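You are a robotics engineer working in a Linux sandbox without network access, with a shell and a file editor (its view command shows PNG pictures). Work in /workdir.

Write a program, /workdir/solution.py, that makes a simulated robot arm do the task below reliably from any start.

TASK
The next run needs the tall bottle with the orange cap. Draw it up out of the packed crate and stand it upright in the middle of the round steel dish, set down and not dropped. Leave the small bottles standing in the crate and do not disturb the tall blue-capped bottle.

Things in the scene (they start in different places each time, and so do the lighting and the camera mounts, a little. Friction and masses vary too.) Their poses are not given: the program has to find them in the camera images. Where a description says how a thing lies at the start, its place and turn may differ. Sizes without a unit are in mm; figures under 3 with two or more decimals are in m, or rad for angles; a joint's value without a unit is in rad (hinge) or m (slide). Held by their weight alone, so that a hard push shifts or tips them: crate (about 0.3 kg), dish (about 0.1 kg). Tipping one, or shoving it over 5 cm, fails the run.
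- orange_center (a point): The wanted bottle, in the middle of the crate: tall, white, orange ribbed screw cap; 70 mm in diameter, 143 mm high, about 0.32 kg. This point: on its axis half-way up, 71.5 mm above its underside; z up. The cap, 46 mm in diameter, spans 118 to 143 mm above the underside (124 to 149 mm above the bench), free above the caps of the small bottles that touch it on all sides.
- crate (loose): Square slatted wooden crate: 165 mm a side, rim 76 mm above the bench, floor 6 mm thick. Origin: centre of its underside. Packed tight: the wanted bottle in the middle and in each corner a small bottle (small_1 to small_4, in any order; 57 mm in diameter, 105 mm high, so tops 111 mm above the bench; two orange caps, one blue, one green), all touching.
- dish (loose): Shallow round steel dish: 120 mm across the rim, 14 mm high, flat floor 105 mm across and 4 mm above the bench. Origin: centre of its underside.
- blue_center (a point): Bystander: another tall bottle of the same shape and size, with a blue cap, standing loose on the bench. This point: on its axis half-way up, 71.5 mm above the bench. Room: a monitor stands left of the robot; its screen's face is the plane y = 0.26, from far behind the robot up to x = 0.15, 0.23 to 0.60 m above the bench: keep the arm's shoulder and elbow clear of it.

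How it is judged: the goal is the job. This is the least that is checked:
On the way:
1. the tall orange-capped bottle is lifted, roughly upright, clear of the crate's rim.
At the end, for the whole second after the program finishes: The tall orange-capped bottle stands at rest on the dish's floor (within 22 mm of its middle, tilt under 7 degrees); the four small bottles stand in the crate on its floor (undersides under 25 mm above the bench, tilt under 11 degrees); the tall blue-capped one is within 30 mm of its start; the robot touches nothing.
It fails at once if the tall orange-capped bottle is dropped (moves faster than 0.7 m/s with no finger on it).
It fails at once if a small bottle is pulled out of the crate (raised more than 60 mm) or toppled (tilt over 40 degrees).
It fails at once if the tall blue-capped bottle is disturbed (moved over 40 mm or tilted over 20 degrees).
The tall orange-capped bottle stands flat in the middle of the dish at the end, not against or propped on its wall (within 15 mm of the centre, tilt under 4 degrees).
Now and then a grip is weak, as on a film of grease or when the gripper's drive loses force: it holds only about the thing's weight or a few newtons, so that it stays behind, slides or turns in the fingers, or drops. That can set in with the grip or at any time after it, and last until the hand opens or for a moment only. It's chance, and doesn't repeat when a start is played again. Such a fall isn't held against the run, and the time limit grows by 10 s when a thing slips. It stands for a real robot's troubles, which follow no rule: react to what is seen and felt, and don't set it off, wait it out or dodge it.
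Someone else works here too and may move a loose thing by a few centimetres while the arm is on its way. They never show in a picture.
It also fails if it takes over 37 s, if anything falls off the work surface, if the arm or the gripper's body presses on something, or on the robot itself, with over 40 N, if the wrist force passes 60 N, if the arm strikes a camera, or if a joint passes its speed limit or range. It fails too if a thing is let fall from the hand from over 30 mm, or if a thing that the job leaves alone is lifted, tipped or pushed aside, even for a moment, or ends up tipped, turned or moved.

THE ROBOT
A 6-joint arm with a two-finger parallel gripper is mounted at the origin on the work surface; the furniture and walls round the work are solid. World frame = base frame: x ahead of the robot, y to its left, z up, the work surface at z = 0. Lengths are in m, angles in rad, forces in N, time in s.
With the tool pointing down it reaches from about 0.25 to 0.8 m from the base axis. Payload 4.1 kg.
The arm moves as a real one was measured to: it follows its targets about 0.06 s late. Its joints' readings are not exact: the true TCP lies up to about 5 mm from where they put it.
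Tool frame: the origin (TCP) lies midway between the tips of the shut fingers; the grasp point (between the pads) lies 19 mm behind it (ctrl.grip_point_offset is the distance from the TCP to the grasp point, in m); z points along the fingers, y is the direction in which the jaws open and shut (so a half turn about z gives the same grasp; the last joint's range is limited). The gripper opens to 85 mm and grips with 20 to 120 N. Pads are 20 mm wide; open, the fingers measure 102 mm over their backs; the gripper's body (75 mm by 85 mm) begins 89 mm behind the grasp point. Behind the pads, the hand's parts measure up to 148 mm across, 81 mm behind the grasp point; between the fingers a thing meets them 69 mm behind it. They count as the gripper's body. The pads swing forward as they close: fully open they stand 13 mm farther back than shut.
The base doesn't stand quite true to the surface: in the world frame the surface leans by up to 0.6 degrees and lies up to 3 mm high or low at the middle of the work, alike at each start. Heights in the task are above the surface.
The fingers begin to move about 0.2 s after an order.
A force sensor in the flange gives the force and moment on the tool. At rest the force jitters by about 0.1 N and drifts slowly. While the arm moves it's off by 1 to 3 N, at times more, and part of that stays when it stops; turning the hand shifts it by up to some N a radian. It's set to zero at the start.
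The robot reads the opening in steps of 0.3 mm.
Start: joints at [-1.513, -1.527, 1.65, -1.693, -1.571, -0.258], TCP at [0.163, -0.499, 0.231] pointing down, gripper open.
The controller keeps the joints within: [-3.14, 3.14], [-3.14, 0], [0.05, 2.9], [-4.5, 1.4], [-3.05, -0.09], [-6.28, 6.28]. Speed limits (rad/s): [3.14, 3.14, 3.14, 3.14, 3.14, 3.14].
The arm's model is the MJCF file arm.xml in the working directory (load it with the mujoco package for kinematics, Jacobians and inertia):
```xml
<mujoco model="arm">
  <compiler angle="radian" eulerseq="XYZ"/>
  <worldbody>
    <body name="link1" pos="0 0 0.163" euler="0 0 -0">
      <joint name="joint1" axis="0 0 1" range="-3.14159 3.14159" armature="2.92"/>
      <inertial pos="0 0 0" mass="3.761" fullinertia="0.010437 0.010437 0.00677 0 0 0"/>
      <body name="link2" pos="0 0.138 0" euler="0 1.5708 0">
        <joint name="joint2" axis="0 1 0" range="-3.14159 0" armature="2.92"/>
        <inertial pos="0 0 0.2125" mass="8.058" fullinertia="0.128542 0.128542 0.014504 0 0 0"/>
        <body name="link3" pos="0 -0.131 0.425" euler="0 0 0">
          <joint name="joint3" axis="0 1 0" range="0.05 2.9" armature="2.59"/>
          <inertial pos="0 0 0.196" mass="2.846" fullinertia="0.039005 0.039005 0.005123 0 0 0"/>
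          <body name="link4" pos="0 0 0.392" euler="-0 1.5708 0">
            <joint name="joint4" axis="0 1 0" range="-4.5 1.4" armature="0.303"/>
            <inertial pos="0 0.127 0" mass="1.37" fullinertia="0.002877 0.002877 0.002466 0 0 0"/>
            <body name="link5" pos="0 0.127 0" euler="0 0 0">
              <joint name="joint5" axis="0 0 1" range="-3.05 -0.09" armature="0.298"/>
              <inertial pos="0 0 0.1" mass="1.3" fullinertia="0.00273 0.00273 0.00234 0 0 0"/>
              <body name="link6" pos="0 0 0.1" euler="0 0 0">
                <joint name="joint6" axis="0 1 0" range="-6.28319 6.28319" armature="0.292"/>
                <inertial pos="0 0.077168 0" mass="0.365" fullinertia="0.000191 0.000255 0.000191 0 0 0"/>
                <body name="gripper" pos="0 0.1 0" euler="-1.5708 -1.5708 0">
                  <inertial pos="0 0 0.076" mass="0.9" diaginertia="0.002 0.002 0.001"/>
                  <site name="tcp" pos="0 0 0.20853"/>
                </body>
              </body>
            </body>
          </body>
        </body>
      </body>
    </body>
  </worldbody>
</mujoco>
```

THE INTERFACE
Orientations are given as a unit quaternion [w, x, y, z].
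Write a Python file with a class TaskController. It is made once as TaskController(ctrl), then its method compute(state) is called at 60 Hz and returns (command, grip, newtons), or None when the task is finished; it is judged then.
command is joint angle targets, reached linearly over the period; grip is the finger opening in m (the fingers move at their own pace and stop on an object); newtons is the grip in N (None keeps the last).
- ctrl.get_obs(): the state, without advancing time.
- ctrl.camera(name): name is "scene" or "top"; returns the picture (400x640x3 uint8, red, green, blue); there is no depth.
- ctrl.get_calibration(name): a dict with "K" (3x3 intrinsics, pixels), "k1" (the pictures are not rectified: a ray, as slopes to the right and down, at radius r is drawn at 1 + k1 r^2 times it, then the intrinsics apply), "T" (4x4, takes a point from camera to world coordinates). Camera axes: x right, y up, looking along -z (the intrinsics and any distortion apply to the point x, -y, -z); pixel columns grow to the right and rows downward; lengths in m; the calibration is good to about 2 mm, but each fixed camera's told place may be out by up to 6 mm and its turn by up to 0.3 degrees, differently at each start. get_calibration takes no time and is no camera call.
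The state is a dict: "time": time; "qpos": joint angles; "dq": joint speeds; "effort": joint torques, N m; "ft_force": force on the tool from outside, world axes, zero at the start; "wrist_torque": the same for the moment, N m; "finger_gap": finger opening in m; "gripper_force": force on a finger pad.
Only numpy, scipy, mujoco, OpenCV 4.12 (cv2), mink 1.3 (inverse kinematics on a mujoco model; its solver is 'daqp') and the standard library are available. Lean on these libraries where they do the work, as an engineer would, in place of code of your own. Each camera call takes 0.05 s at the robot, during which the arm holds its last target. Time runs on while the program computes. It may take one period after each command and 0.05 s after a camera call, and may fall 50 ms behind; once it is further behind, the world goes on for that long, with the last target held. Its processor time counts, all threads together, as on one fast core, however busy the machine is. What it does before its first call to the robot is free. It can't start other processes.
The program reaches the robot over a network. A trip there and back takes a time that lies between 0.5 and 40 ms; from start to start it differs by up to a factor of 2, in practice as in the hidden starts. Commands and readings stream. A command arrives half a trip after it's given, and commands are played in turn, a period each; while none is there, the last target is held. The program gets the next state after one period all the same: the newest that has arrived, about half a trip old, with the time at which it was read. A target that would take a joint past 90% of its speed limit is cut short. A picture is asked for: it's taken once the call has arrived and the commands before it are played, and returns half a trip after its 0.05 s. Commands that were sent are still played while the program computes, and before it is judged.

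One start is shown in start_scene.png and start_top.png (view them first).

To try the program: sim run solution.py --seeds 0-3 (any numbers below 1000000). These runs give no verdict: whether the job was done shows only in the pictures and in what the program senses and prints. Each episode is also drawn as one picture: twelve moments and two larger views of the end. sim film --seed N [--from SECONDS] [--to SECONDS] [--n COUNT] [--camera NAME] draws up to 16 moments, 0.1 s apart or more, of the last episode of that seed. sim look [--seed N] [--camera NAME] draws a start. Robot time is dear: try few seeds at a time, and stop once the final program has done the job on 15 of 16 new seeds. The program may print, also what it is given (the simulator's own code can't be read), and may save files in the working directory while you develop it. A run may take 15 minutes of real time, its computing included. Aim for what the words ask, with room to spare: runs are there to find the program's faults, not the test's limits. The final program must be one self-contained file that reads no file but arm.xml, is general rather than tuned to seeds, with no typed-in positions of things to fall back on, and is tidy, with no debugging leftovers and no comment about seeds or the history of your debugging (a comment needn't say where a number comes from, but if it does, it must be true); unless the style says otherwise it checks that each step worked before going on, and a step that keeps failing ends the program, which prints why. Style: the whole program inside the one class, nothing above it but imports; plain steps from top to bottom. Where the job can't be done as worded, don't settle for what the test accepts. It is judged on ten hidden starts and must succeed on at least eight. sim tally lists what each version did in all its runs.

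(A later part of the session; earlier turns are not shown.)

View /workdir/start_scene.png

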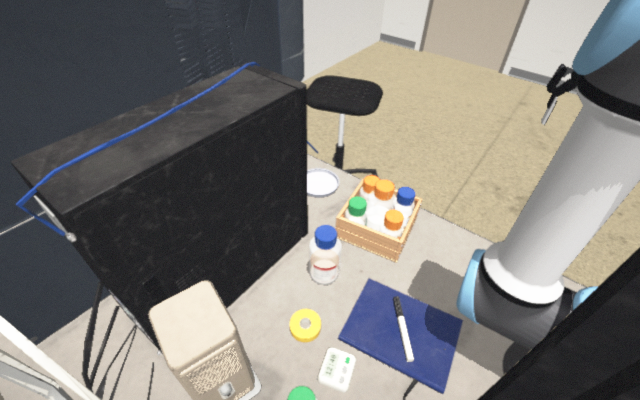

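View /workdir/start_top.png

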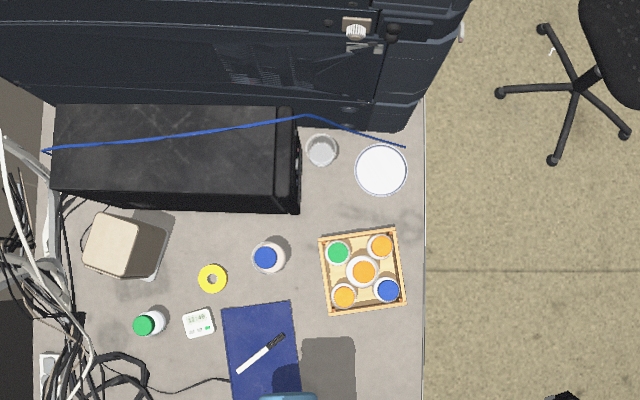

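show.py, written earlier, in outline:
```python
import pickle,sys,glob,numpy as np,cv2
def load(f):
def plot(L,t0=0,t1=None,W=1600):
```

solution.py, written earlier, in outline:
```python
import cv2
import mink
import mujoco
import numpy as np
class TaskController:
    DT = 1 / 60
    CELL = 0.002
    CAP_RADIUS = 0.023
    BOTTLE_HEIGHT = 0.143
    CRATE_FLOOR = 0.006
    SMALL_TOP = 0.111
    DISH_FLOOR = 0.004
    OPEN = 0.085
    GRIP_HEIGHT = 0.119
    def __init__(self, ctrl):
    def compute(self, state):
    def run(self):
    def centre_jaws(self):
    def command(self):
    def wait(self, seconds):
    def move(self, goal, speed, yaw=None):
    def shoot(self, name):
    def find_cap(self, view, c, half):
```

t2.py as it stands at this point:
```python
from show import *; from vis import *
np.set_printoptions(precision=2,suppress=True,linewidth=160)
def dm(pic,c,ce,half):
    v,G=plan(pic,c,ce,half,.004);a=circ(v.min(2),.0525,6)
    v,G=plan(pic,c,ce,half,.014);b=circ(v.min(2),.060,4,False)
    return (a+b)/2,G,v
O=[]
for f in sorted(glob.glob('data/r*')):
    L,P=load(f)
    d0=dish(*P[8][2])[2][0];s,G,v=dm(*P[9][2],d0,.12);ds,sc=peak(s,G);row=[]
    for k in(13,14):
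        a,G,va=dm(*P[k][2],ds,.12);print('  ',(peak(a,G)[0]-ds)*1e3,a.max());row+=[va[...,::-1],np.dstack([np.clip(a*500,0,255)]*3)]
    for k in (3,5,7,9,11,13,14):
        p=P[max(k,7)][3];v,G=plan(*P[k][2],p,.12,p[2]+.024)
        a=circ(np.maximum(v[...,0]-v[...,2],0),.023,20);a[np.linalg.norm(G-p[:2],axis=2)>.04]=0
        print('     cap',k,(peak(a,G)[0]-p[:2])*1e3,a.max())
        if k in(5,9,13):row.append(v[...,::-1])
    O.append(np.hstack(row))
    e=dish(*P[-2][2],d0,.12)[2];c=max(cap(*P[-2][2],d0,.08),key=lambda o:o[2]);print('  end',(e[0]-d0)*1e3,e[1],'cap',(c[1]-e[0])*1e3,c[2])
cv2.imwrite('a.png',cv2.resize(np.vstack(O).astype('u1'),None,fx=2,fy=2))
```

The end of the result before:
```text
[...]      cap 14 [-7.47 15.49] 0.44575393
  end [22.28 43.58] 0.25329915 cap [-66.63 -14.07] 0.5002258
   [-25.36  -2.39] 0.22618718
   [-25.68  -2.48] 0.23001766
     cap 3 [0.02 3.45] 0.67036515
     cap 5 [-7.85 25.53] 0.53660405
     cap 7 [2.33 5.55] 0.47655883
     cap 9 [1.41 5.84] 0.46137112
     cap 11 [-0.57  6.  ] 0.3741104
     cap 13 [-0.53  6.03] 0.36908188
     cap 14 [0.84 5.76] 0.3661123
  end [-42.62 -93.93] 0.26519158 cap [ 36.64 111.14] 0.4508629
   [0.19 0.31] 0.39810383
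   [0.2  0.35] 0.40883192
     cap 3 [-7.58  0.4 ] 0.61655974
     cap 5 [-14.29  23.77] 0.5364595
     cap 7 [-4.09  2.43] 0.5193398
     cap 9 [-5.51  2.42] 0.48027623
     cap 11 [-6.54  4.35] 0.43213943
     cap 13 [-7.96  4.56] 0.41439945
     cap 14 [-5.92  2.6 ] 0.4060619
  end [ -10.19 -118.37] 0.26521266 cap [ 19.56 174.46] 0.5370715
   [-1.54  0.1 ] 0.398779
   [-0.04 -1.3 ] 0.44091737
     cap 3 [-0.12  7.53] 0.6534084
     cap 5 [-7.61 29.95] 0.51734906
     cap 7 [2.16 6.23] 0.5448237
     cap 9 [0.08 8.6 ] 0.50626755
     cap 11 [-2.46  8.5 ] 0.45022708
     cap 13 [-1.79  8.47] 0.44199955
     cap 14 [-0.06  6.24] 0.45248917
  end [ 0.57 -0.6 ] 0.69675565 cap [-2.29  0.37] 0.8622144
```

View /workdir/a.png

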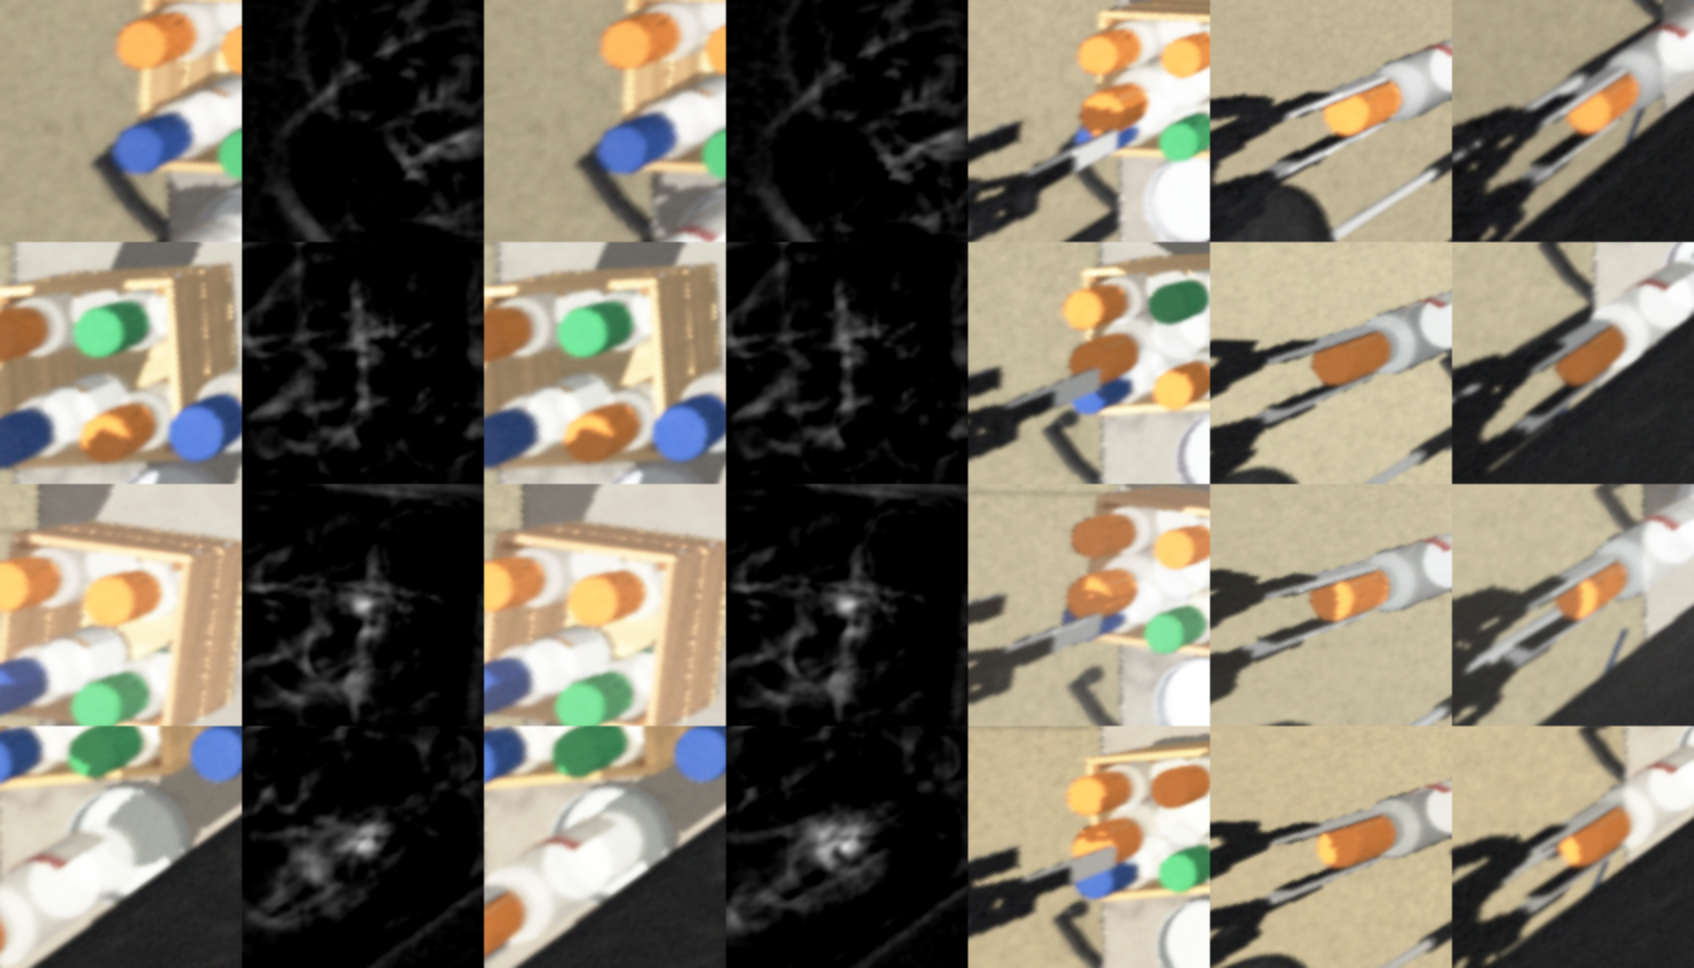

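```bash
cd /workdir; sed -i 's/d0=dish(\*P\[8\]\[2\])\[2\]\[0\]/d0=dish(*P[8][2],dish(*P[0][2])[2][0],.12)[2][0]/' t2.py; python t2.py | grep -v '  cap'
```

View /workdir/a.png

```text
   [ 13.56 -10.5 ] 0.5095614
   [ 13.57 -10.02] 0.44190413
  end [17.55 -8.46] 0.6069015 cap [-18.07   8.25] 0.88217723
   [ 13.32 -52.07] 0.30078322
   [ -7.57 -27.76] 0.39719588
  end [-0.14 -0.32] 0.7388503 cap [-0.42  0.46] 0.8616643
   [-0.12  1.34] 0.6479337
   [0.3  0.42] 0.66271126
  end [-0.05  0.43] 0.69430506 cap [-1.32 -0.64] 0.8425714
   [-1.6  0.1] 0.399976
   [-0.15 -1.24] 0.44137526
  end [ 0.47 -0.47] 0.6995095 cap [-2.31  0.34] 0.86381876
```

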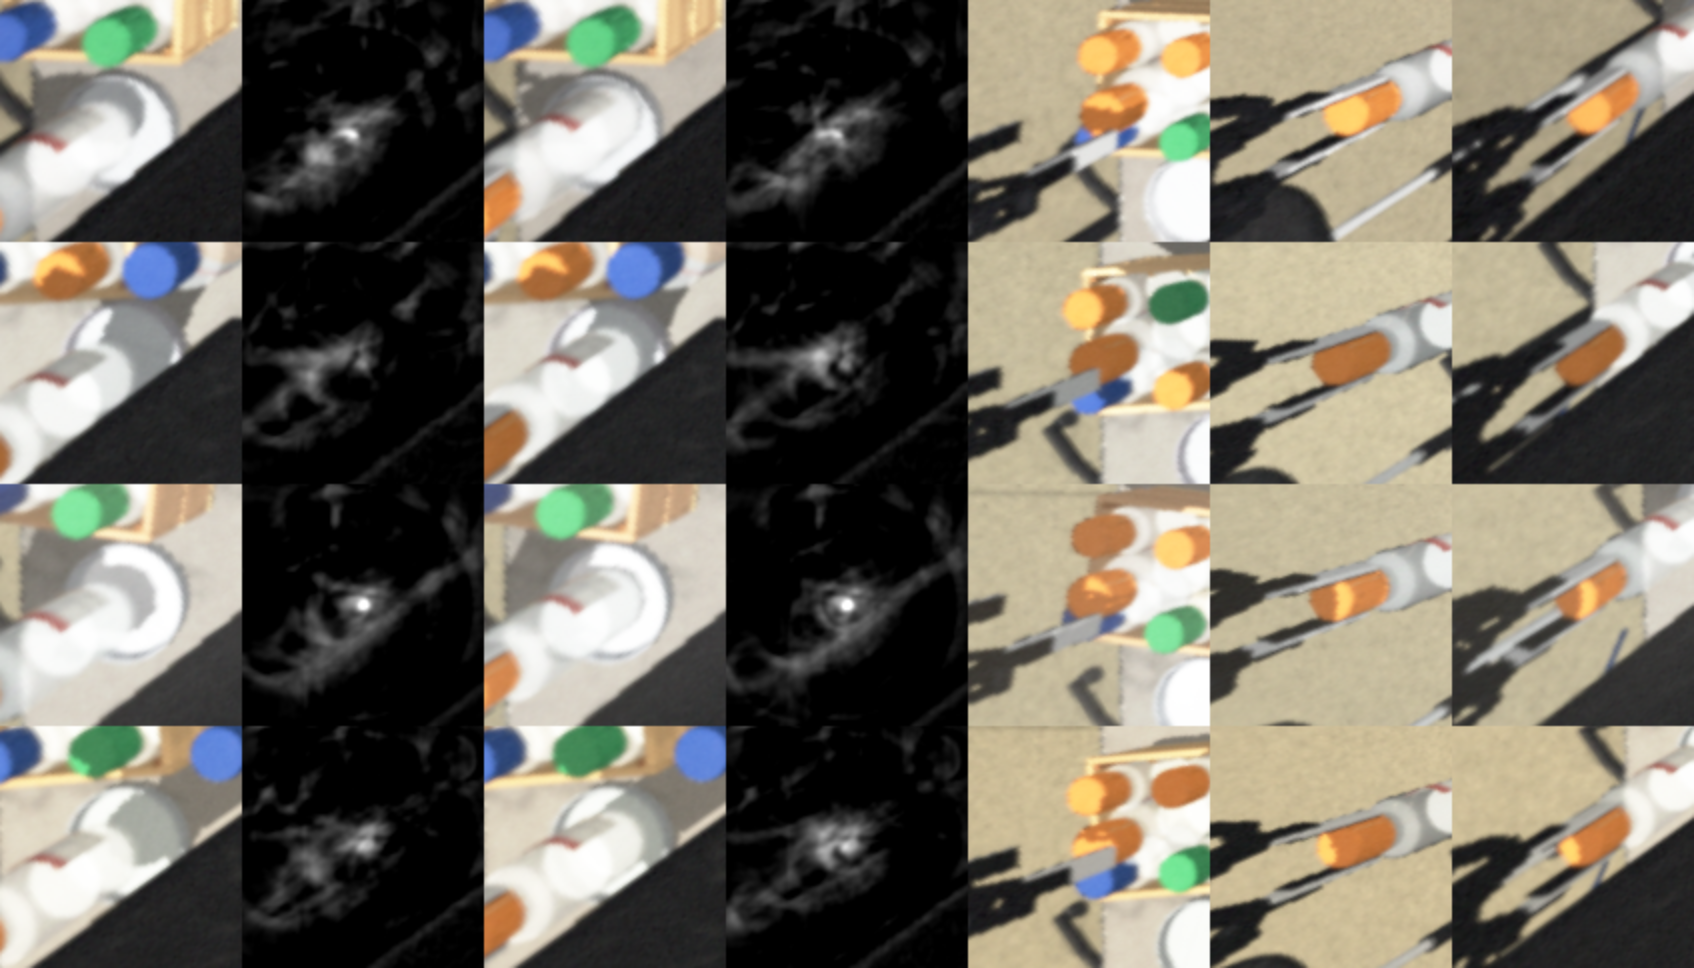

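```bash
cd /workdir; mkdir -p old; mv data/r* old/; cat > solution.py <<'E'
import cv2
import mink
import mujoco
import numpy as np


class TaskController:
    """Draws the tall orange-capped bottle out of the crate and stands it in the dish.

    The top camera finds the things, and places are kept as it sees them. Touching
    the cap with the fingers ties those places to the arm's own. The scene camera
    watches the cap and the dish while the arm hides them from above.
    Steps that move the robot are generators that yield one command a period.
    """

    DT = 1 / 60

    # The things (m).
    BOTTLE_HEIGHT = 0.143
    BOTTLE_RADIUS = 0.035
    CAP_HEIGHT = 0.025
    CAP_RADIUS = 0.023
    CRATE_FLOOR = 0.006
    SMALL_TOP = 0.111
    SMALL_CAP_RADIUS = 0.0215
    SMALL_DISTANCE = 0.0635     # between the axes of the tall bottle and a small one
    DISH_FLOOR = 0.004
    DISH_FLOOR_RADIUS = 0.0525
    DISH_RIM = 0.014
    DISH_RIM_RADIUS = 0.060

    # Handling (m, N).
    OPEN = 0.085
    GRIP_FORCE = 70
    GRIP_Z = 0.122              # height of the TCP when it grips the standing bottle
    HOVER_Z = 0.152             # open fingers just above the cap
    TRAVEL_Z = 0.185            # open fingers well above all the bottles
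    CARRY_Z = 0.252             # held bottle above the small ones
    BUMP_FORCE = 9
    CENTRED = 0.008
    TRIES = 5

    # Vision (m).
    CELL = 0.002
    WORKSPACE = (0.5, 0.0), 0.3     # middle and half width of the area the arm serves

    class Failure(Exception):
        """The job can't go on."""

    def __init__(self, ctrl):
        cv2.setNumThreads(1)
        self.ctrl = ctrl
        self.arm = mink.Configuration(mujoco.MjModel.from_xml_path("arm.xml"))
        self.tcp_task = mink.FrameTask("tcp", "site", position_cost=1.0, orientation_cost=0.5)
        self.state = ctrl.get_obs()
        self.arm.update(self.state["qpos"])
        pose = self.arm.get_transform_frame_to_world("tcp", "site").as_matrix()
        self.pos = pose[:3, 3]                              # ordered place of the TCP
        self.yaw = np.arctan2(-pose[1, 1], -pose[0, 1])     # ordered heading of the jaws
        self.gap = self.OPEN                                # ordered opening
        self.arm_offset = np.zeros(2)                       # arm's places minus the top camera's
        self.offset_felt = False
        self.crate = self.dish = self.grip_yaw = self.cap_in_hand = None
        self.steps = self.job()

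    def compute(self, state):
        self.state = state
        try:
            return next(self.steps, None)
        except self.Failure as why:
            self.say(f"giving up: {why}")
            return None

    def say(self, text):
        print(f"{self.state['time']:.1f} s: {text}")

    # ---------------------------------------------------------------- the job

    def job(self):
        top = self.shoot("top")
        self.crate, self.grip_yaw = self.find_crate(top)
        self.dish = self.find_dish(top, *self.WORKSPACE)
        bottle = self.find_bottle(top)

        for _ in range(self.TRIES):
            set_at = None
            if (yield from self.grasp(bottle)) and (yield from self.lift(bottle)):
                set_at = yield from self.place()
            yield from self.release_and_stand_aside()

            top = self.shoot("top")
            self.dish = self.find_dish(top, self.dish, 0.07)
            bottle = self.find_bottle(top)
            if set_at is not None:
                # A bottle propped on the wall leans inwards, so check its foot as well as its cap.
                miss = np.linalg.norm([bottle, set_at] - self.dish, axis=1).max()
                self.say(f"the bottle stands {1000 * miss:.0f} mm from the middle of the dish")
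                if miss < self.CENTRED:
                    return
        raise self.Failure(f"the bottle is not in the middle of the dish after {self.TRIES} tries")

    def grasp(self, bottle):
        """Centres the hand on the cap and grips it. Returns whether that worked."""
        cap_z = self.CRATE_FLOOR + self.BOTTLE_HEIGHT
        before, score_before = self.cap_from_side(self.shoot("scene"), bottle, cap_z)
        spot = bottle + self.arm_offset
        yaw = self.grip_yaw if self.offset_felt else self.grip_yaw + np.pi / 2
        yield from self.move([*spot, self.TRAVEL_Z], 0.55, yaw)
        yield from self.move([*spot, self.HOVER_Z], 0.2)

        now, score = self.cap_from_side(self.shoot("scene"), before, cap_z)
        if np.linalg.norm(now - before) > 0.007 or score < 0.5 * score_before:
            self.say("the bottle has moved")
            return False
        if (yield from self.lower(self.GRIP_Z, 0.03)):
            self.say("a finger met something on the way down")
            return False

        if not self.offset_felt:
            if not (yield from self.centre_jaws()):
                return False
            self.gap = self.OPEN
            yield from self.wait(0.15)
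            yield from self.move(self.pos, 0.1, self.grip_yaw)
        if not (yield from self.centre_jaws()):
            return False
        self.gap = 0.0
        yield from self.wait(0.35)
        if not self.holding():
            self.say("the fingers did not close on the cap")
            return False
        self.arm_offset, self.offset_felt = self.pos[:2] - bottle, True
        self.cap_in_hand = self.held_cap(self.shoot("scene"), np.zeros(2))
        return True

    def centre_jaws(self):
        """Closes slowly until a finger touches the cap, then shifts the hand to share the gap."""
        jaw = np.array([np.cos(self.yaw), np.sin(self.yaw), 0])
        axis = np.cross((0, 0, -1), jaw)    # of the moment from a push along the jaws
        self.gap = 0.078
        yield from self.wait(0.15)
        moments = []
        while self.state["finger_gap"] > 2 * self.CAP_RADIUS - 0.004 and self.gap > 0.02:
            moments.append(self.state["wrist_torque"] @ axis)
            self.gap -= 0.03 * self.DT
            yield self.command()
            push = self.state["wrist_torque"] @ axis - np.median(moments)
            if abs(push) > 0.09 or self.state["gripper_force"] > 3:
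                slack = max(self.state["finger_gap"] / 2 - self.CAP_RADIUS, 0)
                yield from self.move(self.pos + np.sign(push) * slack * jaw, 0.1)
                return True
        self.say("the fingers did not find the cap")
        return False

    def lift(self, bottle):
        """Draws the bottle straight up. Returns whether it is still firmly held."""
        if np.linalg.norm(bottle - self.dish) < self.BOTTLE_RADIUS:
            yield from self.move([*self.pos[:2], self.GRIP_Z + 0.02], 0.1)
        else:
            yield from self.move([*self.pos[:2], self.CARRY_Z], 0.18)
        if not self.holding():
            self.say("the bottle stayed behind")
            return False
        slide = self.slide(self.shoot("scene"))
        if slide > 0.007:
            self.say(f"the bottle slid {1000 * slide:.0f} mm: putting it back for a new grip")
            yield from self.carry([*self.pos[:2], self.GRIP_Z + self.CAP_HEIGHT], 0.15)
            yield from self.lower(self.GRIP_Z - 0.005, 0.025)
            return False
        return True

    def place(self):
        """Sets the bottle on the dish's floor. Returns where, or None if it got lost on the way."""
        for _ in range(3):
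            if np.linalg.norm(self.pos[:2] - self.dish) > 0.13:
                self.dish = self.find_dish(self.shoot("top"), self.dish, 0.06)
            seen = self.dish_from_side(self.shoot("scene"), self.dish, 0.022)[0]

            # Over the dish, then to just above its rim, following it if it has been moved.
            yield from self.carry([*(self.dish + self.arm_offset), self.pos[2]], 0.3)
            if not self.holding():
                break
            floor_z = self.GRIP_Z - self.CRATE_FLOOR + self.DISH_FLOOR
            slide = self.slide(self.shoot("scene"))
            yield from self.carry([*self.pos[:2], floor_z + slide + 0.02], 0.22)
            if not self.holding():
                break
            scene = self.shoot("scene")
            slide = self.slide(scene)
            now, score = self.dish_from_side(scene, seen, 0.05)
            if score > max(0.2, 1.4 * self.dish_from_side(scene, seen, 0.004)[1]):
                self.say(f"the dish has moved {1000 * np.linalg.norm(now - seen):.0f} mm")
                self.dish = self.dish + now - seen
                yield from self.carry([*(self.dish + self.arm_offset), self.pos[2]], 0.1)

            touched = yield from self.lower(floor_z - 0.012, 0.018)
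            if not self.holding():
                break
            if not touched:
                raise self.Failure("nothing is felt under the bottle where the dish should be")
            if self.pos[2] < floor_z + slide + 0.005:
                return self.pos[:2] - self.arm_offset
            self.say("the bottle met something above the dish's floor: backing off to look again")
            yield from self.move([*self.pos[:2], self.CARRY_Z + slide], 0.25)
            yield from self.carry([*(self.crate + self.arm_offset), self.pos[2]], 0.3)
        else:
            raise self.Failure("the bottle keeps landing above the dish's floor")
        self.say("the bottle slipped out of the fingers")
        return None

    def release_and_stand_aside(self):
        """Opens the hand and takes it up and out of the top camera's view of the work."""
        self.gap = self.OPEN
        deadline = self.state["time"] + 2
        while self.state["finger_gap"] < 0.07:
            if self.state["time"] > deadline:
                raise self.Failure("the hand does not open")
            yield self.command()
        yield from self.move([*self.pos[:2], max(self.pos[2], self.TRAVEL_Z)], 0.25)
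        yield from self.move(self.pos + (-0.06, -0.17, 0), 0.45)
        yield from self.wait(0.05)

    def holding(self):
        return abs(self.state["finger_gap"] - 2 * self.CAP_RADIUS) < 0.01

    # ----------------------------------------------------------------- motion

    def command(self):
        """The order that holds the tool pointing down at self.pos, jaws along self.yaw."""
        c, s = np.cos(self.yaw), np.sin(self.yaw)
        down = mink.SO3.from_matrix(np.array([[s, -c, 0], [-c, -s, 0], [0, 0, -1]]))
        self.tcp_task.set_target(mink.SE3.from_rotation_and_translation(down, self.pos))
        for _ in range(2):
            speeds = mink.solve_ik(self.arm, [self.tcp_task], self.DT, "daqp", damping=1e-6)
            self.arm.integrate_inplace(speeds, self.DT)
        return self.arm.q, self.gap, self.GRIP_FORCE

    def wait(self, seconds):
        for _ in range(round(seconds / self.DT)):
            yield self.command()

    def move(self, goal, speed, yaw=None):
        """A straight minimum-jerk move with the given top speed."""
        start, start_yaw = self.pos, self.yaw
        way = np.asarray(goal) - start
        turn = 0 if yaw is None else yaw - start_yaw
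        length = np.linalg.norm(way)
        seconds = max(1.875 * length / speed, 1.875 * abs(turn) / 2.4, np.sqrt(3 * length), 0.1)
        for t in np.linspace(0, 1, round(seconds / self.DT) + 1)[1:]:
            share = t ** 3 * (10 - 15 * t + 6 * t * t)
            self.pos, self.yaw = start + share * way, start_yaw + share * turn
            yield self.command()

    def carry(self, goal, speed):
        """A move that stops short if the bottle bumps into something."""
        rest = self.state["ft_force"]
        for command in self.move(goal, speed):
            yield command
            if np.linalg.norm(self.state["ft_force"] - rest) > self.BUMP_FORCE:
                self.say("the bottle bumped into something")
                return

    def lower(self, z, speed):
        """Goes slowly down to z or until something pushes back. Returns whether it did."""
        forces = []
        while self.pos[2] > z:
            forces.append(self.state["ft_force"][2])
            self.pos = self.pos - (0, 0, speed * self.DT)
            yield self.command()
            if self.state["ft_force"][2] - np.median(forces) > 4.5:
                self.pos = self.pos + (0, 0, 0.05 * speed)      # the arm lags its target
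                return True
        return False

    # ----------------------------------------------------------------- vision

    def find_crate(self, top):
        """Middle of the square of four small caps, and the heading of the crate's sides."""
        plan, grid = self.rectify(top, *self.WORKSPACE, self.SMALL_TOP)
        caps = self.circle_votes(np.ptp(plan, axis=2), self.SMALL_CAP_RADIUS, 20)
        caps = cv2.dilate(caps, np.ones((3, 3)))
        found = []
        for yaw in np.radians(np.arange(-45, 45, 3)):
            corners = yaw + np.radians([45, 135, 225, 315])
            cells = self.SMALL_DISTANCE / self.CELL * np.c_[np.cos(corners), np.sin(corners)]
            votes = sum(np.roll(caps, cell, (0, 1)) for cell in cells.round().astype(int)) / 4
            found.append((*self.peak(votes, grid, self.WORKSPACE[1]), yaw))
        middle, score, yaw = max(found, key=lambda one: one[1])
        if score < 0.35:
            raise self.Failure("the crate is not to be seen")
        return middle, yaw

    def find_bottle(self, top):
        """Place of the tall orange cap, in the crate or else in or beside the dish."""
        for near, reach in (self.crate, 0.05), (self.dish, 0.09):
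            plan, grid = self.rectify(top, near, reach, self.CRATE_FLOOR + self.BOTTLE_HEIGHT)
            votes = self.circle_votes(self.orangeness(plan), self.CAP_RADIUS, 15)
            place, score = self.peak(votes, grid, reach)
            if score > 0.55:
                return place
        raise self.Failure("the tall bottle is not to be seen standing in the crate or by the dish")

    def find_dish(self, top, near, reach):
        place, score = self.match_dish(top, near, reach, np.ones(top[0].shape[:2], np.uint8))
        if score < 0.35:
            raise self.Failure("the dish is not to be seen")
        return place

    def dish_from_side(self, scene, near, reach):
        """Place and score of the dish, ignoring the held bottle and dark things in front of it."""
        picture, calibration = scene
        angles = np.linspace(0, 2 * np.pi, 24)
        ring = (self.BOTTLE_RADIUS + 0.004) * np.c_[np.cos(angles), np.sin(angles), 0 * angles]
        foot = self.pos + (*self.cap_in_hand, self.CRATE_FLOOR - self.GRIP_Z)
        outline = self.project(calibration, foot + np.r_[ring, ring + (0, 0, self.BOTTLE_HEIGHT)])
        usable = (picture.max(axis=2) > 60).astype(np.uint8)
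        cv2.fillConvexPoly(usable, cv2.convexHull(outline.round().astype(np.int32)), 0)
        return self.match_dish(scene, near, reach, cv2.erode(usable, np.ones((5, 5))))

    def match_dish(self, view, near, reach, usable):
        """Best place and score for a bright round floor inside a round rim."""
        votes = 0
        for z, radius, signed in ((self.DISH_FLOOR, self.DISH_FLOOR_RADIUS, True),
                                  (self.DISH_RIM, self.DISH_RIM_RADIUS, False)):
            plan, grid = self.rectify(view, near, reach, z)
            mask = self.rectify((usable, view[1]), near, reach, z)[0]
            votes = votes + self.circle_votes(plan.min(axis=2), radius, 5, signed, mask) / 2
        return self.peak(votes, grid, reach)

    def cap_from_side(self, scene, near, top_z):
        """Place and score of the cap's upper and lower edges, given the height of its top."""
        reach, votes = 0.026, 0
        for z in top_z, top_z - self.CAP_HEIGHT:
            plan, grid = self.rectify(scene, near, reach, z)
            votes = votes + self.circle_votes(self.orangeness(plan), self.CAP_RADIUS, 15) / 2
        return self.peak(votes, grid, reach)

    def held_cap(self, scene, expected):
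        """Where the held cap seems to be, counted from the TCP, if it sits as high as gripped."""
        top_z = self.pos[2] - self.GRIP_Z + self.CRATE_FLOOR + self.BOTTLE_HEIGHT
        return self.cap_from_side(scene, self.pos[:2] + expected, top_z)[0] - self.pos[:2]

    def slide(self, scene):
        """How far the cap has slid down the pads: a lower cap seems nearer to the camera."""
        sight = scene[1]["T"][:3, 3] - self.pos
        shift = self.held_cap(scene, self.cap_in_hand) - self.cap_in_hand
        return max(sight[2] * (shift @ sight[:2]) / (sight[:2] @ sight[:2]), 0)

    def shoot(self, camera):
        return self.ctrl.camera(camera), self.ctrl.get_calibration(camera)

    def rectify(self, view, near, reach, z):
        """The picture laid out on the level plane at z, round a search area; and its cells' places."""
        picture, calibration = view
        half = round((reach + self.DISH_RIM_RADIUS + 0.01) / self.CELL)
        grid = np.moveaxis(np.mgrid[-half:half + 1, -half:half + 1], 0, 2) * self.CELL + near
        pixels = self.project(calibration, np.dstack([grid, np.full(grid.shape[:2], z)]))
        plan = cv2.remap(picture, pixels.astype(np.float32), None, cv2.INTER_LINEAR)
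        return plan.astype(np.float32), grid

    @staticmethod
    def project(calibration, points):
        pose, intrinsics = calibration["T"], calibration["K"]
        local = (points - pose[:3, 3]) @ pose[:3, :3] * (1, -1, -1)
        slopes = local[..., :2] / local[..., 2:]
        slopes *= 1 + calibration["k1"] * (slopes ** 2).sum(axis=-1, keepdims=True)
        return slopes * intrinsics.diagonal()[:2] + intrinsics[:2, 2]

    @staticmethod
    def orangeness(plan):
        red, blue = plan[..., 0], plan[..., 2]
        return 255 * np.maximum(red - blue, 0) / (red + 20)

    def circle_votes(self, image, radius, faint, signed=True, mask=1):
        """For each cell, the share of a circle round it that is lined with edges.

        Slopes below `faint` count little. If signed, the inside must be the brighter side.
        """
        gx, gy = cv2.Sobel(image, -1, 0, 1, scale=1 / 8), cv2.Sobel(image, -1, 1, 0, scale=1 / 8)
        edges = mask * (gx + 1j * gy) / np.sqrt(gx ** 2 + gy ** 2 + faint ** 2)
        half = int(radius / self.CELL) + 3
        x, y = np.mgrid[-half:half + 1, -half:half + 1] * self.CELL
        ring = np.exp(-0.5 * ((np.hypot(x, y) - radius) / 0.0015) ** 2)
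        inward = np.exp(1j * np.arctan2(-y, -x))
        if not signed:
            edges, inward = edges ** 2, inward ** 2
        kernel = inward * ring / ring.sum()
        return cv2.filter2D(edges.real, -1, kernel.real) + cv2.filter2D(edges.imag, -1, kernel.imag)

    def peak(self, votes, grid, reach):
        """Place and height of the highest vote within reach of the grid's middle."""
        rim = len(votes) // 2 - round(reach / self.CELL)
        _, score, _, (column, row) = cv2.minMaxLoc(votes[rim:-rim, rim:-rim])
        around = np.s_[rim + row - 1:rim + row + 2, rim + column - 1:rim + column + 2]
        weights = votes[around] - votes[around].min() + 1e-9
        return np.average(grid[around].reshape(-1, 2), axis=0, weights=weights.ravel()), score
E
cat > t3.py <<'E'
from show import *; from solution import TaskController as T
import time
np.set_printoptions(precision=1,suppress=True,linewidth=160)
s=T.__new__(T);c=pickle.load(open(sorted(glob.glob('data/p*'))[0],'rb'))['top'][2]
sc=[];op=T.peak
def pk(*a):
    r=op(s,*a);sc.append(r[1]);return r
s.peak=pk;R=[]
for i in range(9,81):
    top=(cv2.imread(f'pics/look_{i}.png')[...,::-1].copy(),c);sc.clear();t=time.time()
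    cr,y=s.find_crate(top);a=max(sc);b=s.find_bottle(top) if setattr(s,'crate',cr) or setattr(s,'dish',s.find_dish(top,*s.WORKSPACE)) or 1 else 0
    t=time.time()-t
    p,g=s.rectify(top,cr,.09,.149);v=s.circle_votes(s.orangeness(p),.023,15);v[np.linalg.norm(g-b,axis=2)<.03]=0
    R.append([a,sc[-2],sc[-1],op(s,v,g,.09)[1],np.linalg.norm(b-cr)*1e3,np.degrees(y),t])
print(np.min(R,0).round(2).tolist(),np.max(R,0).round(2).tolist())
s.GRIP_Z=.125
for f in sorted(glob.glob('old/r*')):
    L,P=load(f);s.crate,_=s.find_crate(P[0][2]);s.dish=s.find_dish(P[0][2],*s.WORKSPACE);b=s.find_bottle(P[0][2])
    b0,s0=s.cap_from_side(P[1][2],b,.149);print((b0-b)*1e3,s0)
    for k in(5,6): r=s.cap_from_side(P[k][2],b0,.149);print('  hover',(r[0]-b0)*1e3,r[1])
    s.pos=P[7][3];s.cap_in_hand=s.held_cap(P[7][2],np.zeros(2))
    s.dish=s.find_dish(P[8][2],s.dish,.06);s.pos=P[9][3];seen,q=s.dish_from_side(P[9][2],s.dish,.022)
    for k in(9,11,13): s.pos=P[k][3];r=s.dish_from_side(P[k][2],seen,.05);print('  slide %.1f'%(s.slide(P[k][2])*1e3),(r[0]-seen)*1e3,r[1],s.dish_from_side(P[k][2],seen,.004)[1])
E
python t3.py
```

```text
[0.55, 0.63, 0.75, 0.3, 0.48, -18.0, 0.12] [0.8, 0.8, 0.89, 0.57, 3.73, 12.0, 0.16]
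[-9.7  9.9] 0.5441961288452148
  hover [-0.5 -0.1] 0.5303564071655273
  hover [-1.3 -0.2] 0.5234873294830322
  slide 3.4 [0.3 0.2] 0.6272783279418945 0.6272783279418945
  slide 4.1 [0.5 0.6] 0.5846138000488281 0.5846138000488281
  slide 4.8 [ 14.2 -10.1] 0.3166520297527313 0.09339804947376251
[1.5 6. ] 0.5461040735244751
  hover [0.5 0. ] 0.5106385946273804
  hover [ 0.2 -0. ] 0.3292599320411682
  slide 1.4 [ 0.1 -0.3] 0.4753912687301636 0.4753912687301636
  slide 2.3 [ 0.3 -0.2] 0.37693971395492554 0.37693971395492554
  slide 2.1 [ 1.4 -0.1] 0.24252590537071228 0.24252590537071228
[-9.2 -2.4] 0.5477136373519897
  hover [-0.2 -0.2] 0.5381940603256226
  hover [-1.6 -1.8] 0.5029588937759399
  slide 1.3 [-0.1  0.1] 0.7835233211517334 0.7835233211517334
  slide 1.9 [-0.1  0.7] 0.7319302558898926 0.7319302558898926
  slide 4.5 [-0.3  1.4] 0.5536803603172302 0.5536803603172302
[ 4.3 -1.8] 0.5455989241600037
  hover [ 0.3 -0.1] 0.4269114136695862
  hover [ 0.5 -2.3] 0.3292333781719208
  slide 2.2 [-0.1  0.2] 0.5585395693778992 0.5585395693778992
  slide 2.6 [-0.3  0. ] 0.4708939790725708 0.4708939790725708
  slide 3.0 [-0.8  0.1] 0.30213120579719543 0.30213120579719543
```

```bash
cd /workdir; python - <<'E'
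s=open('solution.py').read()
s=s.replace('''            top = self.shoot("top")
            self.dish = self.find_dish(top, self.dish, 0.07)
''','''            top = self.shoot("top")
            self.crate, self.grip_yaw = self.find_crate(top, self.crate, 0.07)
            self.dish = self.find_dish(top, self.dish, 0.07)
''').replace("self.find_crate(top)","self.find_crate(top, *self.WORKSPACE)").replace("def find_crate(self, top)","def find_crate(self, top, near, reach)").replace("rectify(top, *self.WORKSPACE,","rectify(top, near, reach,").replace("self.WORKSPACE[1]","reach").replace("(self.crate, 0.05)","(self.crate, 0.024)")
s=s.replace("return max(sight[2] * (shift @ sight[:2]) / (sight[:2] @ sight[:2]), 0)","drop = sight[2] * (shift @ sight[:2]) / (sight[:2] @ sight[:2])\n        return max(drop - 0.003, 0)     # a firmly held cap seems to sag this much").replace("slide > 0.007","slide > 0.004")
open('solution.py','w').write(s)
E
cat > go.sh <<'E'
cat solution.py logtail.py > dev.py; sim run dev.py --seeds $1 | sed 's/peaks (.*limit)://' | grep -v -e drawn -e printed:
E
bash go.sh 2-9
```

```text
seed 2: ran (16.18 s, 0.12 s of it while the program computed)
   {'wrist_N': 26.27, 'joint_speed': 0.75}; upsets: ['dish was moved 19 mm at 11.1 s']
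    /workdir/data/r1799216900911323467.pkl
    11.4 s: the dish has moved 17 mm
    14.8 s: the bottle stands 5 mm from the middle of the dish
seed 3: ran (15.65 s, 0.12 s of it while the program computed)
   {'wrist_N': 39.98, 'joint_speed': 0.75}; upsets: ['dish was moved 25 mm at 1.5 s']
    /workdir/data/r1799216900911583837.pkl
    14.2 s: the bottle stands 2 mm from the middle of the dish
seed 4: ran (15.66 s, 0.14 s of it while the program computed)
   {'wrist_N': 40.28, 'joint_speed': 0.75}
    /workdir/data/r1799216901271607526.pkl
    14.3 s: the bottle stands 3 mm from the middle of the dish
seed 5: ran (15.64 s, 0.13 s of it while the program computed)
   {'wrist_N': 37.5, 'joint_speed': 0.75}
    /workdir/data/r1799216901077055438.pkl
    14.2 s: the bottle stands 2 mm from the middle of the dish
seed 6: ran (15.89 s, 0.14 s of it while the program computed)
   {'wrist_N': 39.29, 'joint_speed': 0.75}
    /workdir/data/r1799216925264729786.pkl
    14.5 s: the bottle stands 2 mm from the middle of the dish
seed 7: ran (15.74 s, 0.12 s of it while the program computed)
   {'wrist_N': 34.02, 'joint_speed': 0.75}
    /workdir/data/r1799216928389446450.pkl
    14.3 s: the bottle stands 1 mm from the middle of the dish
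seed 8: ran (14.39 s, 0.13 s of it while the program computed)
   {'wrist_N': 2.33, 'joint_speed': 0.38}
    /workdir/data/r1799216929872188441.pkl
    2.2 s: the bottle has moved
    4.6 s: the bottle has moved
    7.0 s: the bottle has moved
    9.4 s: the bottle has moved
    11.8 s: the bottle has moved
    13.0 s: giving up: the bottle is not in the middle of the dish after 5 tries
seed 9: ran (16.34 s, 0.15 s of it while the program computed)
   {'wrist_N': 30.76, 'joint_speed': 0.75}; upsets: ['dish was moved 22 mm at 11.2 s']
    /workdir/data/r1799216931159703944.pkl
    11.6 s: the dish has moved 22 mm
    14.9 s: the bottle stands 4 mm from the middle of the dish
8 run
```

```bash
cd /workdir; python show.py 872188441; cp b.png c.png; python show.py 271607526; python - <<'E'
from show import *; from solution import TaskController as T
s=T.__new__(T)
for f in sorted(glob.glob('data/r*')):
  L,P=load(f);s.crate,y=s.find_crate(P[0][2],*s.WORKSPACE);s.dish=None;b=s.find_bottle(P[0][2]);b0,s0=s.cap_from_side(P[1][2],b,.149);r=s.cap_from_side(P[2][2],b0,.149);print(y,(b0-b)*1e3,s0,(r[0]-b0)*1e3,r[1])
E
```

View /workdir/a.png

View /workdir/c.png

```text
-0.05235987755982989 [-9.6858886   9.98274952] 0.542872428894043 [-1.40223156 -0.39174669] 0.49968910217285156
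0.05235987755982989 [1.46113141 5.95754974] 0.5466933250427246 [-0.19350719 -0.36536273] 0.3857472240924835
-0.2617993877991494 [ 5.49272436 -1.62925548] 0.5765883922576904 [-0.60598382 -1.56945728] 0.589445173740387
-0.15707963267948966 [ 4.83401909 -4.24400892] 0.5324996709823608 [-0.17308726 -1.25172189] 0.42652666568756104
-0.10471975511965978 [3.6683074  1.78469714] 0.3825191855430603 [ 0.27330382 -1.63272232] 0.44908925890922546
-0.10471975511965978 [-7.70690032  5.42440084] 0.5468456745147705 [-0.51380888 -0.35246801] 0.5060383081436157
0.05235987755982989 [ 4.47505517 -0.28744437] 0.3867289423942566 [-12.81339744  -6.07860791] 0.3659709692001343
0.05235987755982989 [-11.71022165   1.60633873] 0.40380388498306274 [ 0.50478748 -1.64245029] 0.48186808824539185
```

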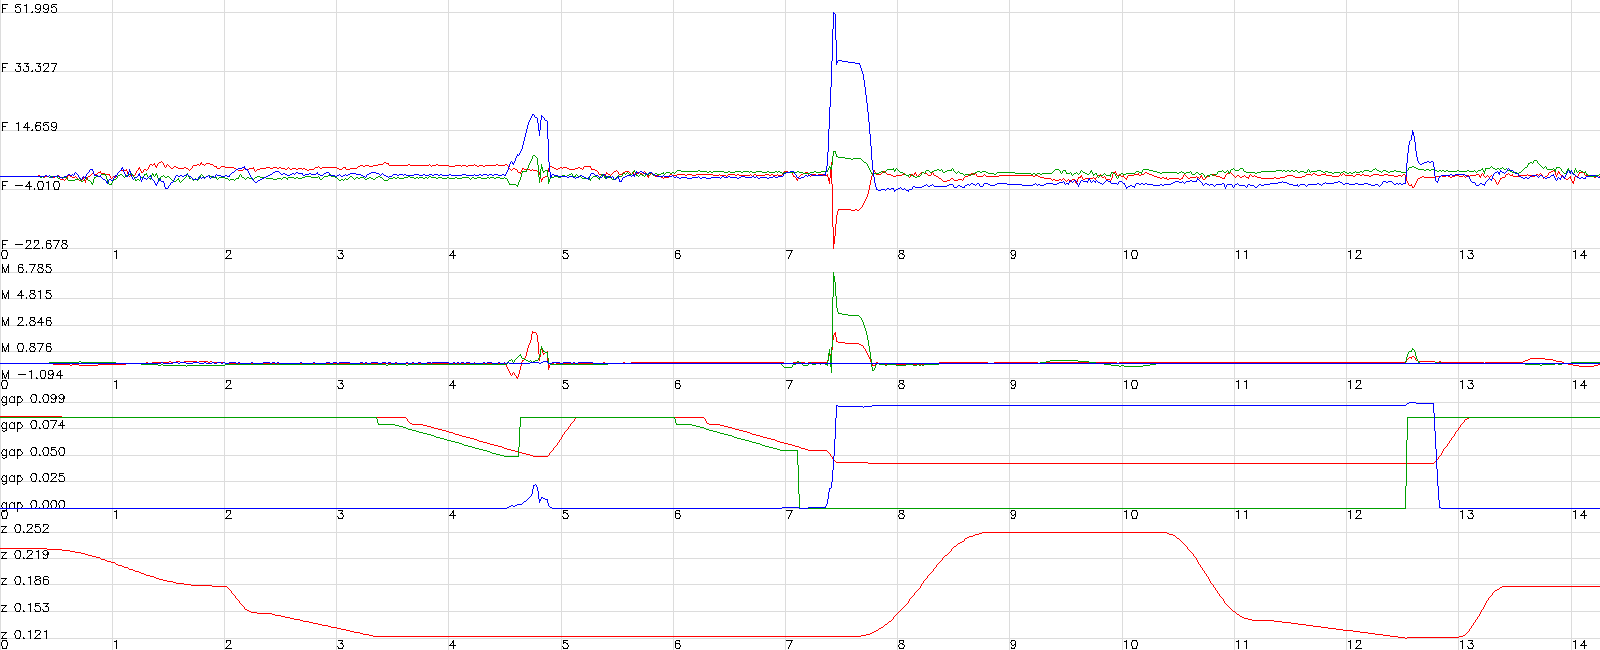

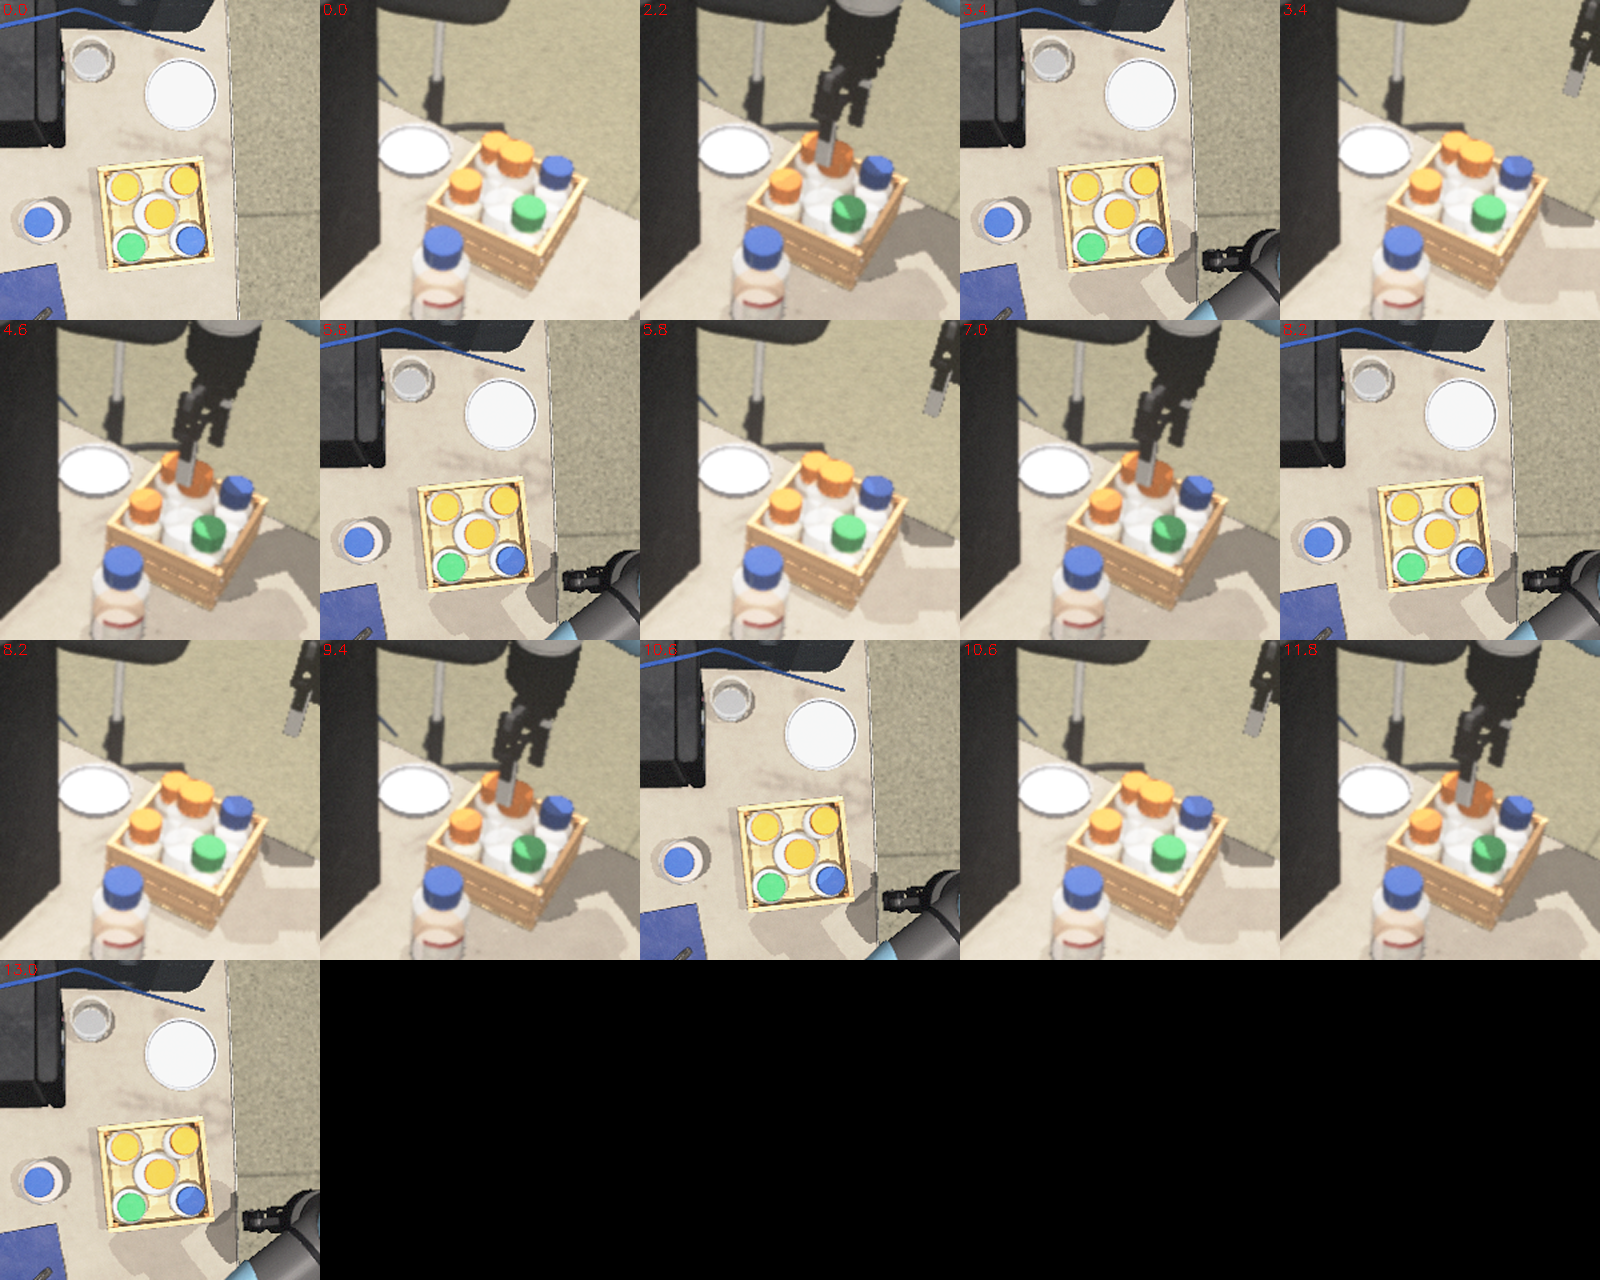

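```bash
cd /workdir; python - <<'E'
s=open('solution.py').read()
def R(a,b):
    global s
    assert a in s,a
    s=s.replace(a,b)
R("GRIP_Z = 0.122","GRIP_Z = 0.127");R("CARRY_Z = 0.252","CARRY_Z = 0.256")
R('''        cap_z = self.CRATE_FLOOR + self.BOTTLE_HEIGHT
        before, score_before = self.cap_from_side(self.shoot("scene"), bottle, cap_z)
''','''        before = self.shoot("scene")
''')
R('''        now, score = self.cap_from_side(self.shoot("scene"), before, cap_z)
        if np.linalg.norm(now - before) > 0.007 or score < 0.5 * score_before:
''','''        if not self.in_dish(bottle) and self.caps_shift(before, self.shoot("scene")) > 0.007:
''')
R('"the bottle has moved"','"the crate has moved"')
R("if np.linalg.norm(bottle - self.dish) < self.BOTTLE_RADIUS:","if self.in_dish(bottle):")
R('''    def holding(self):''','''    def in_dish(self, place):
        return np.linalg.norm(place - self.dish) < self.DISH_RIM_RADIUS

    def holding(self):''')
R(s[s.index("    def cap_from_side"):s.index("    def slide(")],'''    def caps_shift(self, before, after):
        """How far the pattern of coloured caps in the crate has shifted between two views."""
        colours = []
        for view in before, after:
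            plan = self.rectify(view, self.crate, 0.07, self.SMALL_TOP)[0]
            colours.append(plan / (plan.sum(axis=2, keepdims=True) + 30))
        edge = round(0.06 / self.CELL)
        fit = cv2.matchTemplate(colours[1], colours[0][edge:-edge, edge:-edge], cv2.TM_CCOEFF_NORMED)
        return self.CELL * np.linalg.norm(np.subtract(cv2.minMaxLoc(fit)[3], edge))

    def held_cap(self, scene, expected):
        """Where the held cap seems to be, counted from the TCP, if it sits as high as gripped."""
        top_z = self.pos[2] - self.GRIP_Z + self.CRATE_FLOOR + self.BOTTLE_HEIGHT
        reach, votes = 0.026, 0
        for z in top_z, top_z - self.CAP_HEIGHT:
            plan, grid = self.rectify(scene, self.pos[:2] + expected, reach, z)
            votes = votes + self.circle_votes(self.orangeness(plan), self.CAP_RADIUS, 15)
        return self.peak(votes, grid, reach)[0] - self.pos[:2]

''')
R("colours.append(plan / (plan.sum(axis=2, keepdims=True) + 30))","grey = plan.mean(axis=2, keepdims=True)\n            colours.append((plan - grey) / (grey + 20))")
open('solution.py','w').write(s)
from show import *; from solution import TaskController as T
s=T.__new__(T)
for f in sorted(glob.glob('data/r*')):
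  L,P=load(f);s.crate,y=s.find_crate(P[0][2],*s.WORKSPACE);print(s.caps_shift(P[1][2],P[2][2]),s.caps_shift(P[1][2],(np.roll(P[2][2][0],6,0),P[2][2][1])))
E
mv data/r* old; bash go.sh 8-19
```

```text
0.0 0.020591260281974003
0.0 0.020591260281974003
0.0 0.022360679774997897
0.0 0.020591260281974003
0.0 0.021540659228538015
0.0 0.020591260281974003
0.0 0.022360679774997897
0.0 0.022360679774997897
seed 8: ran (16.19 s, 0.12 s of it while the program computed)
   {'wrist_N': 15.47, 'joint_speed': 0.75}; upsets: ['dish was moved 16 mm at 11.4 s']
    /workdir/data/r1799217362996451985.pkl
    11.7 s: the dish has moved 14 mm
    14.8 s: the bottle stands 5 mm from the middle of the dish
seed 9: ran (16.09 s, 0.12 s of it while the program computed)
   {'wrist_N': 12.4, 'joint_speed': 0.75}; upsets: ['dish was moved 22 mm at 11.0 s']
    /workdir/data/r1799217362993465125.pkl
    11.3 s: the dish has moved 22 mm
    14.7 s: the bottle stands 3 mm from the middle of the dish
seed 10: ran (16.12 s, 0.14 s of it while the program computed)
   {'wrist_N': 15.41, 'joint_speed': 0.75}
    /workdir/data/r1799217363255456880.pkl
    14.7 s: the bottle stands 3 mm from the middle of the dish
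seed 11: ran (15.62 s, 0.14 s of it while the program computed)
   {'wrist_N': 14.16, 'joint_speed': 0.75}
    /workdir/data/r1799217363220564572.pkl
    14.2 s: the bottle stands 4 mm from the middle of the dish
seed 12: ran (15.77 s, 0.14 s of it while the program computed)
   {'wrist_N': 19.43, 'joint_speed': 0.75}
    /workdir/data/r1799217388634559467.pkl
    14.4 s: the bottle stands 3 mm from the middle of the dish
seed 13: ran (15.7 s, 0.14 s of it while the program computed)
   {'wrist_N': 10.24, 'joint_speed': 0.75}; upsets: ['dish was moved 32 mm at 1.7 s']
    /workdir/data/r1799217391199941624.pkl
    14.3 s: the bottle stands 2 mm from the middle of the dish
seed 14: ran (15.47 s, 0.14 s of it while the program computed)
   {'wrist_N': 16.78, 'joint_speed': 0.75}
    /workdir/data/r1799217391510385905.pkl
    14.1 s: the bottle stands 3 mm from the middle of the dish
seed 15: ran (15.67 s, 0.14 s of it while the program computed)
   {'wrist_N': 16.52, 'joint_speed': 0.75}
    /workdir/data/r1799217392731536733.pkl
    14.3 s: the bottle stands 3 mm from the middle of the dish
seed 16: ran (16.0 s, 0.12 s of it while the program computed)
   {'wrist_N': 14.95, 'joint_speed': 0.75}; upsets: ['dish was moved 20 mm at 1.7 s']
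    /workdir/data/r1799217412428419809.pkl
    14.6 s: the bottle stands 3 mm from the middle of the dish
seed 17: ran (15.38 s, 0.13 s of it while the program computed)
   {'wrist_N': 12.66, 'joint_speed': 0.75}
    /workdir/data/r1799217415342409495.pkl
    14.0 s: the bottle stands 3 mm from the middle of the dish
seed 18: ran (21.71 s, 0.13 s of it while the program computed)
   {'wrist_N': 16.55, 'joint_speed': 0.75}; upsets: ['dish was moved 35 mm at 11.0 s']
    /workdir/data/r1799217417951399649.pkl
    12.1 s: the bottle met something above the dish's floor: backing off to look again
    20.3 s: the bottle stands 4 mm from the middle of the dish
seed 19: ran (15.93 s, 0.14 s of it while the program computed)
   {'wrist_N': 17.46, 'joint_speed': 0.75}
    /workdir/data/r1799217425310354641.pkl
    14.5 s: the bottle stands 2 mm from the middle of the dish
12 run
```

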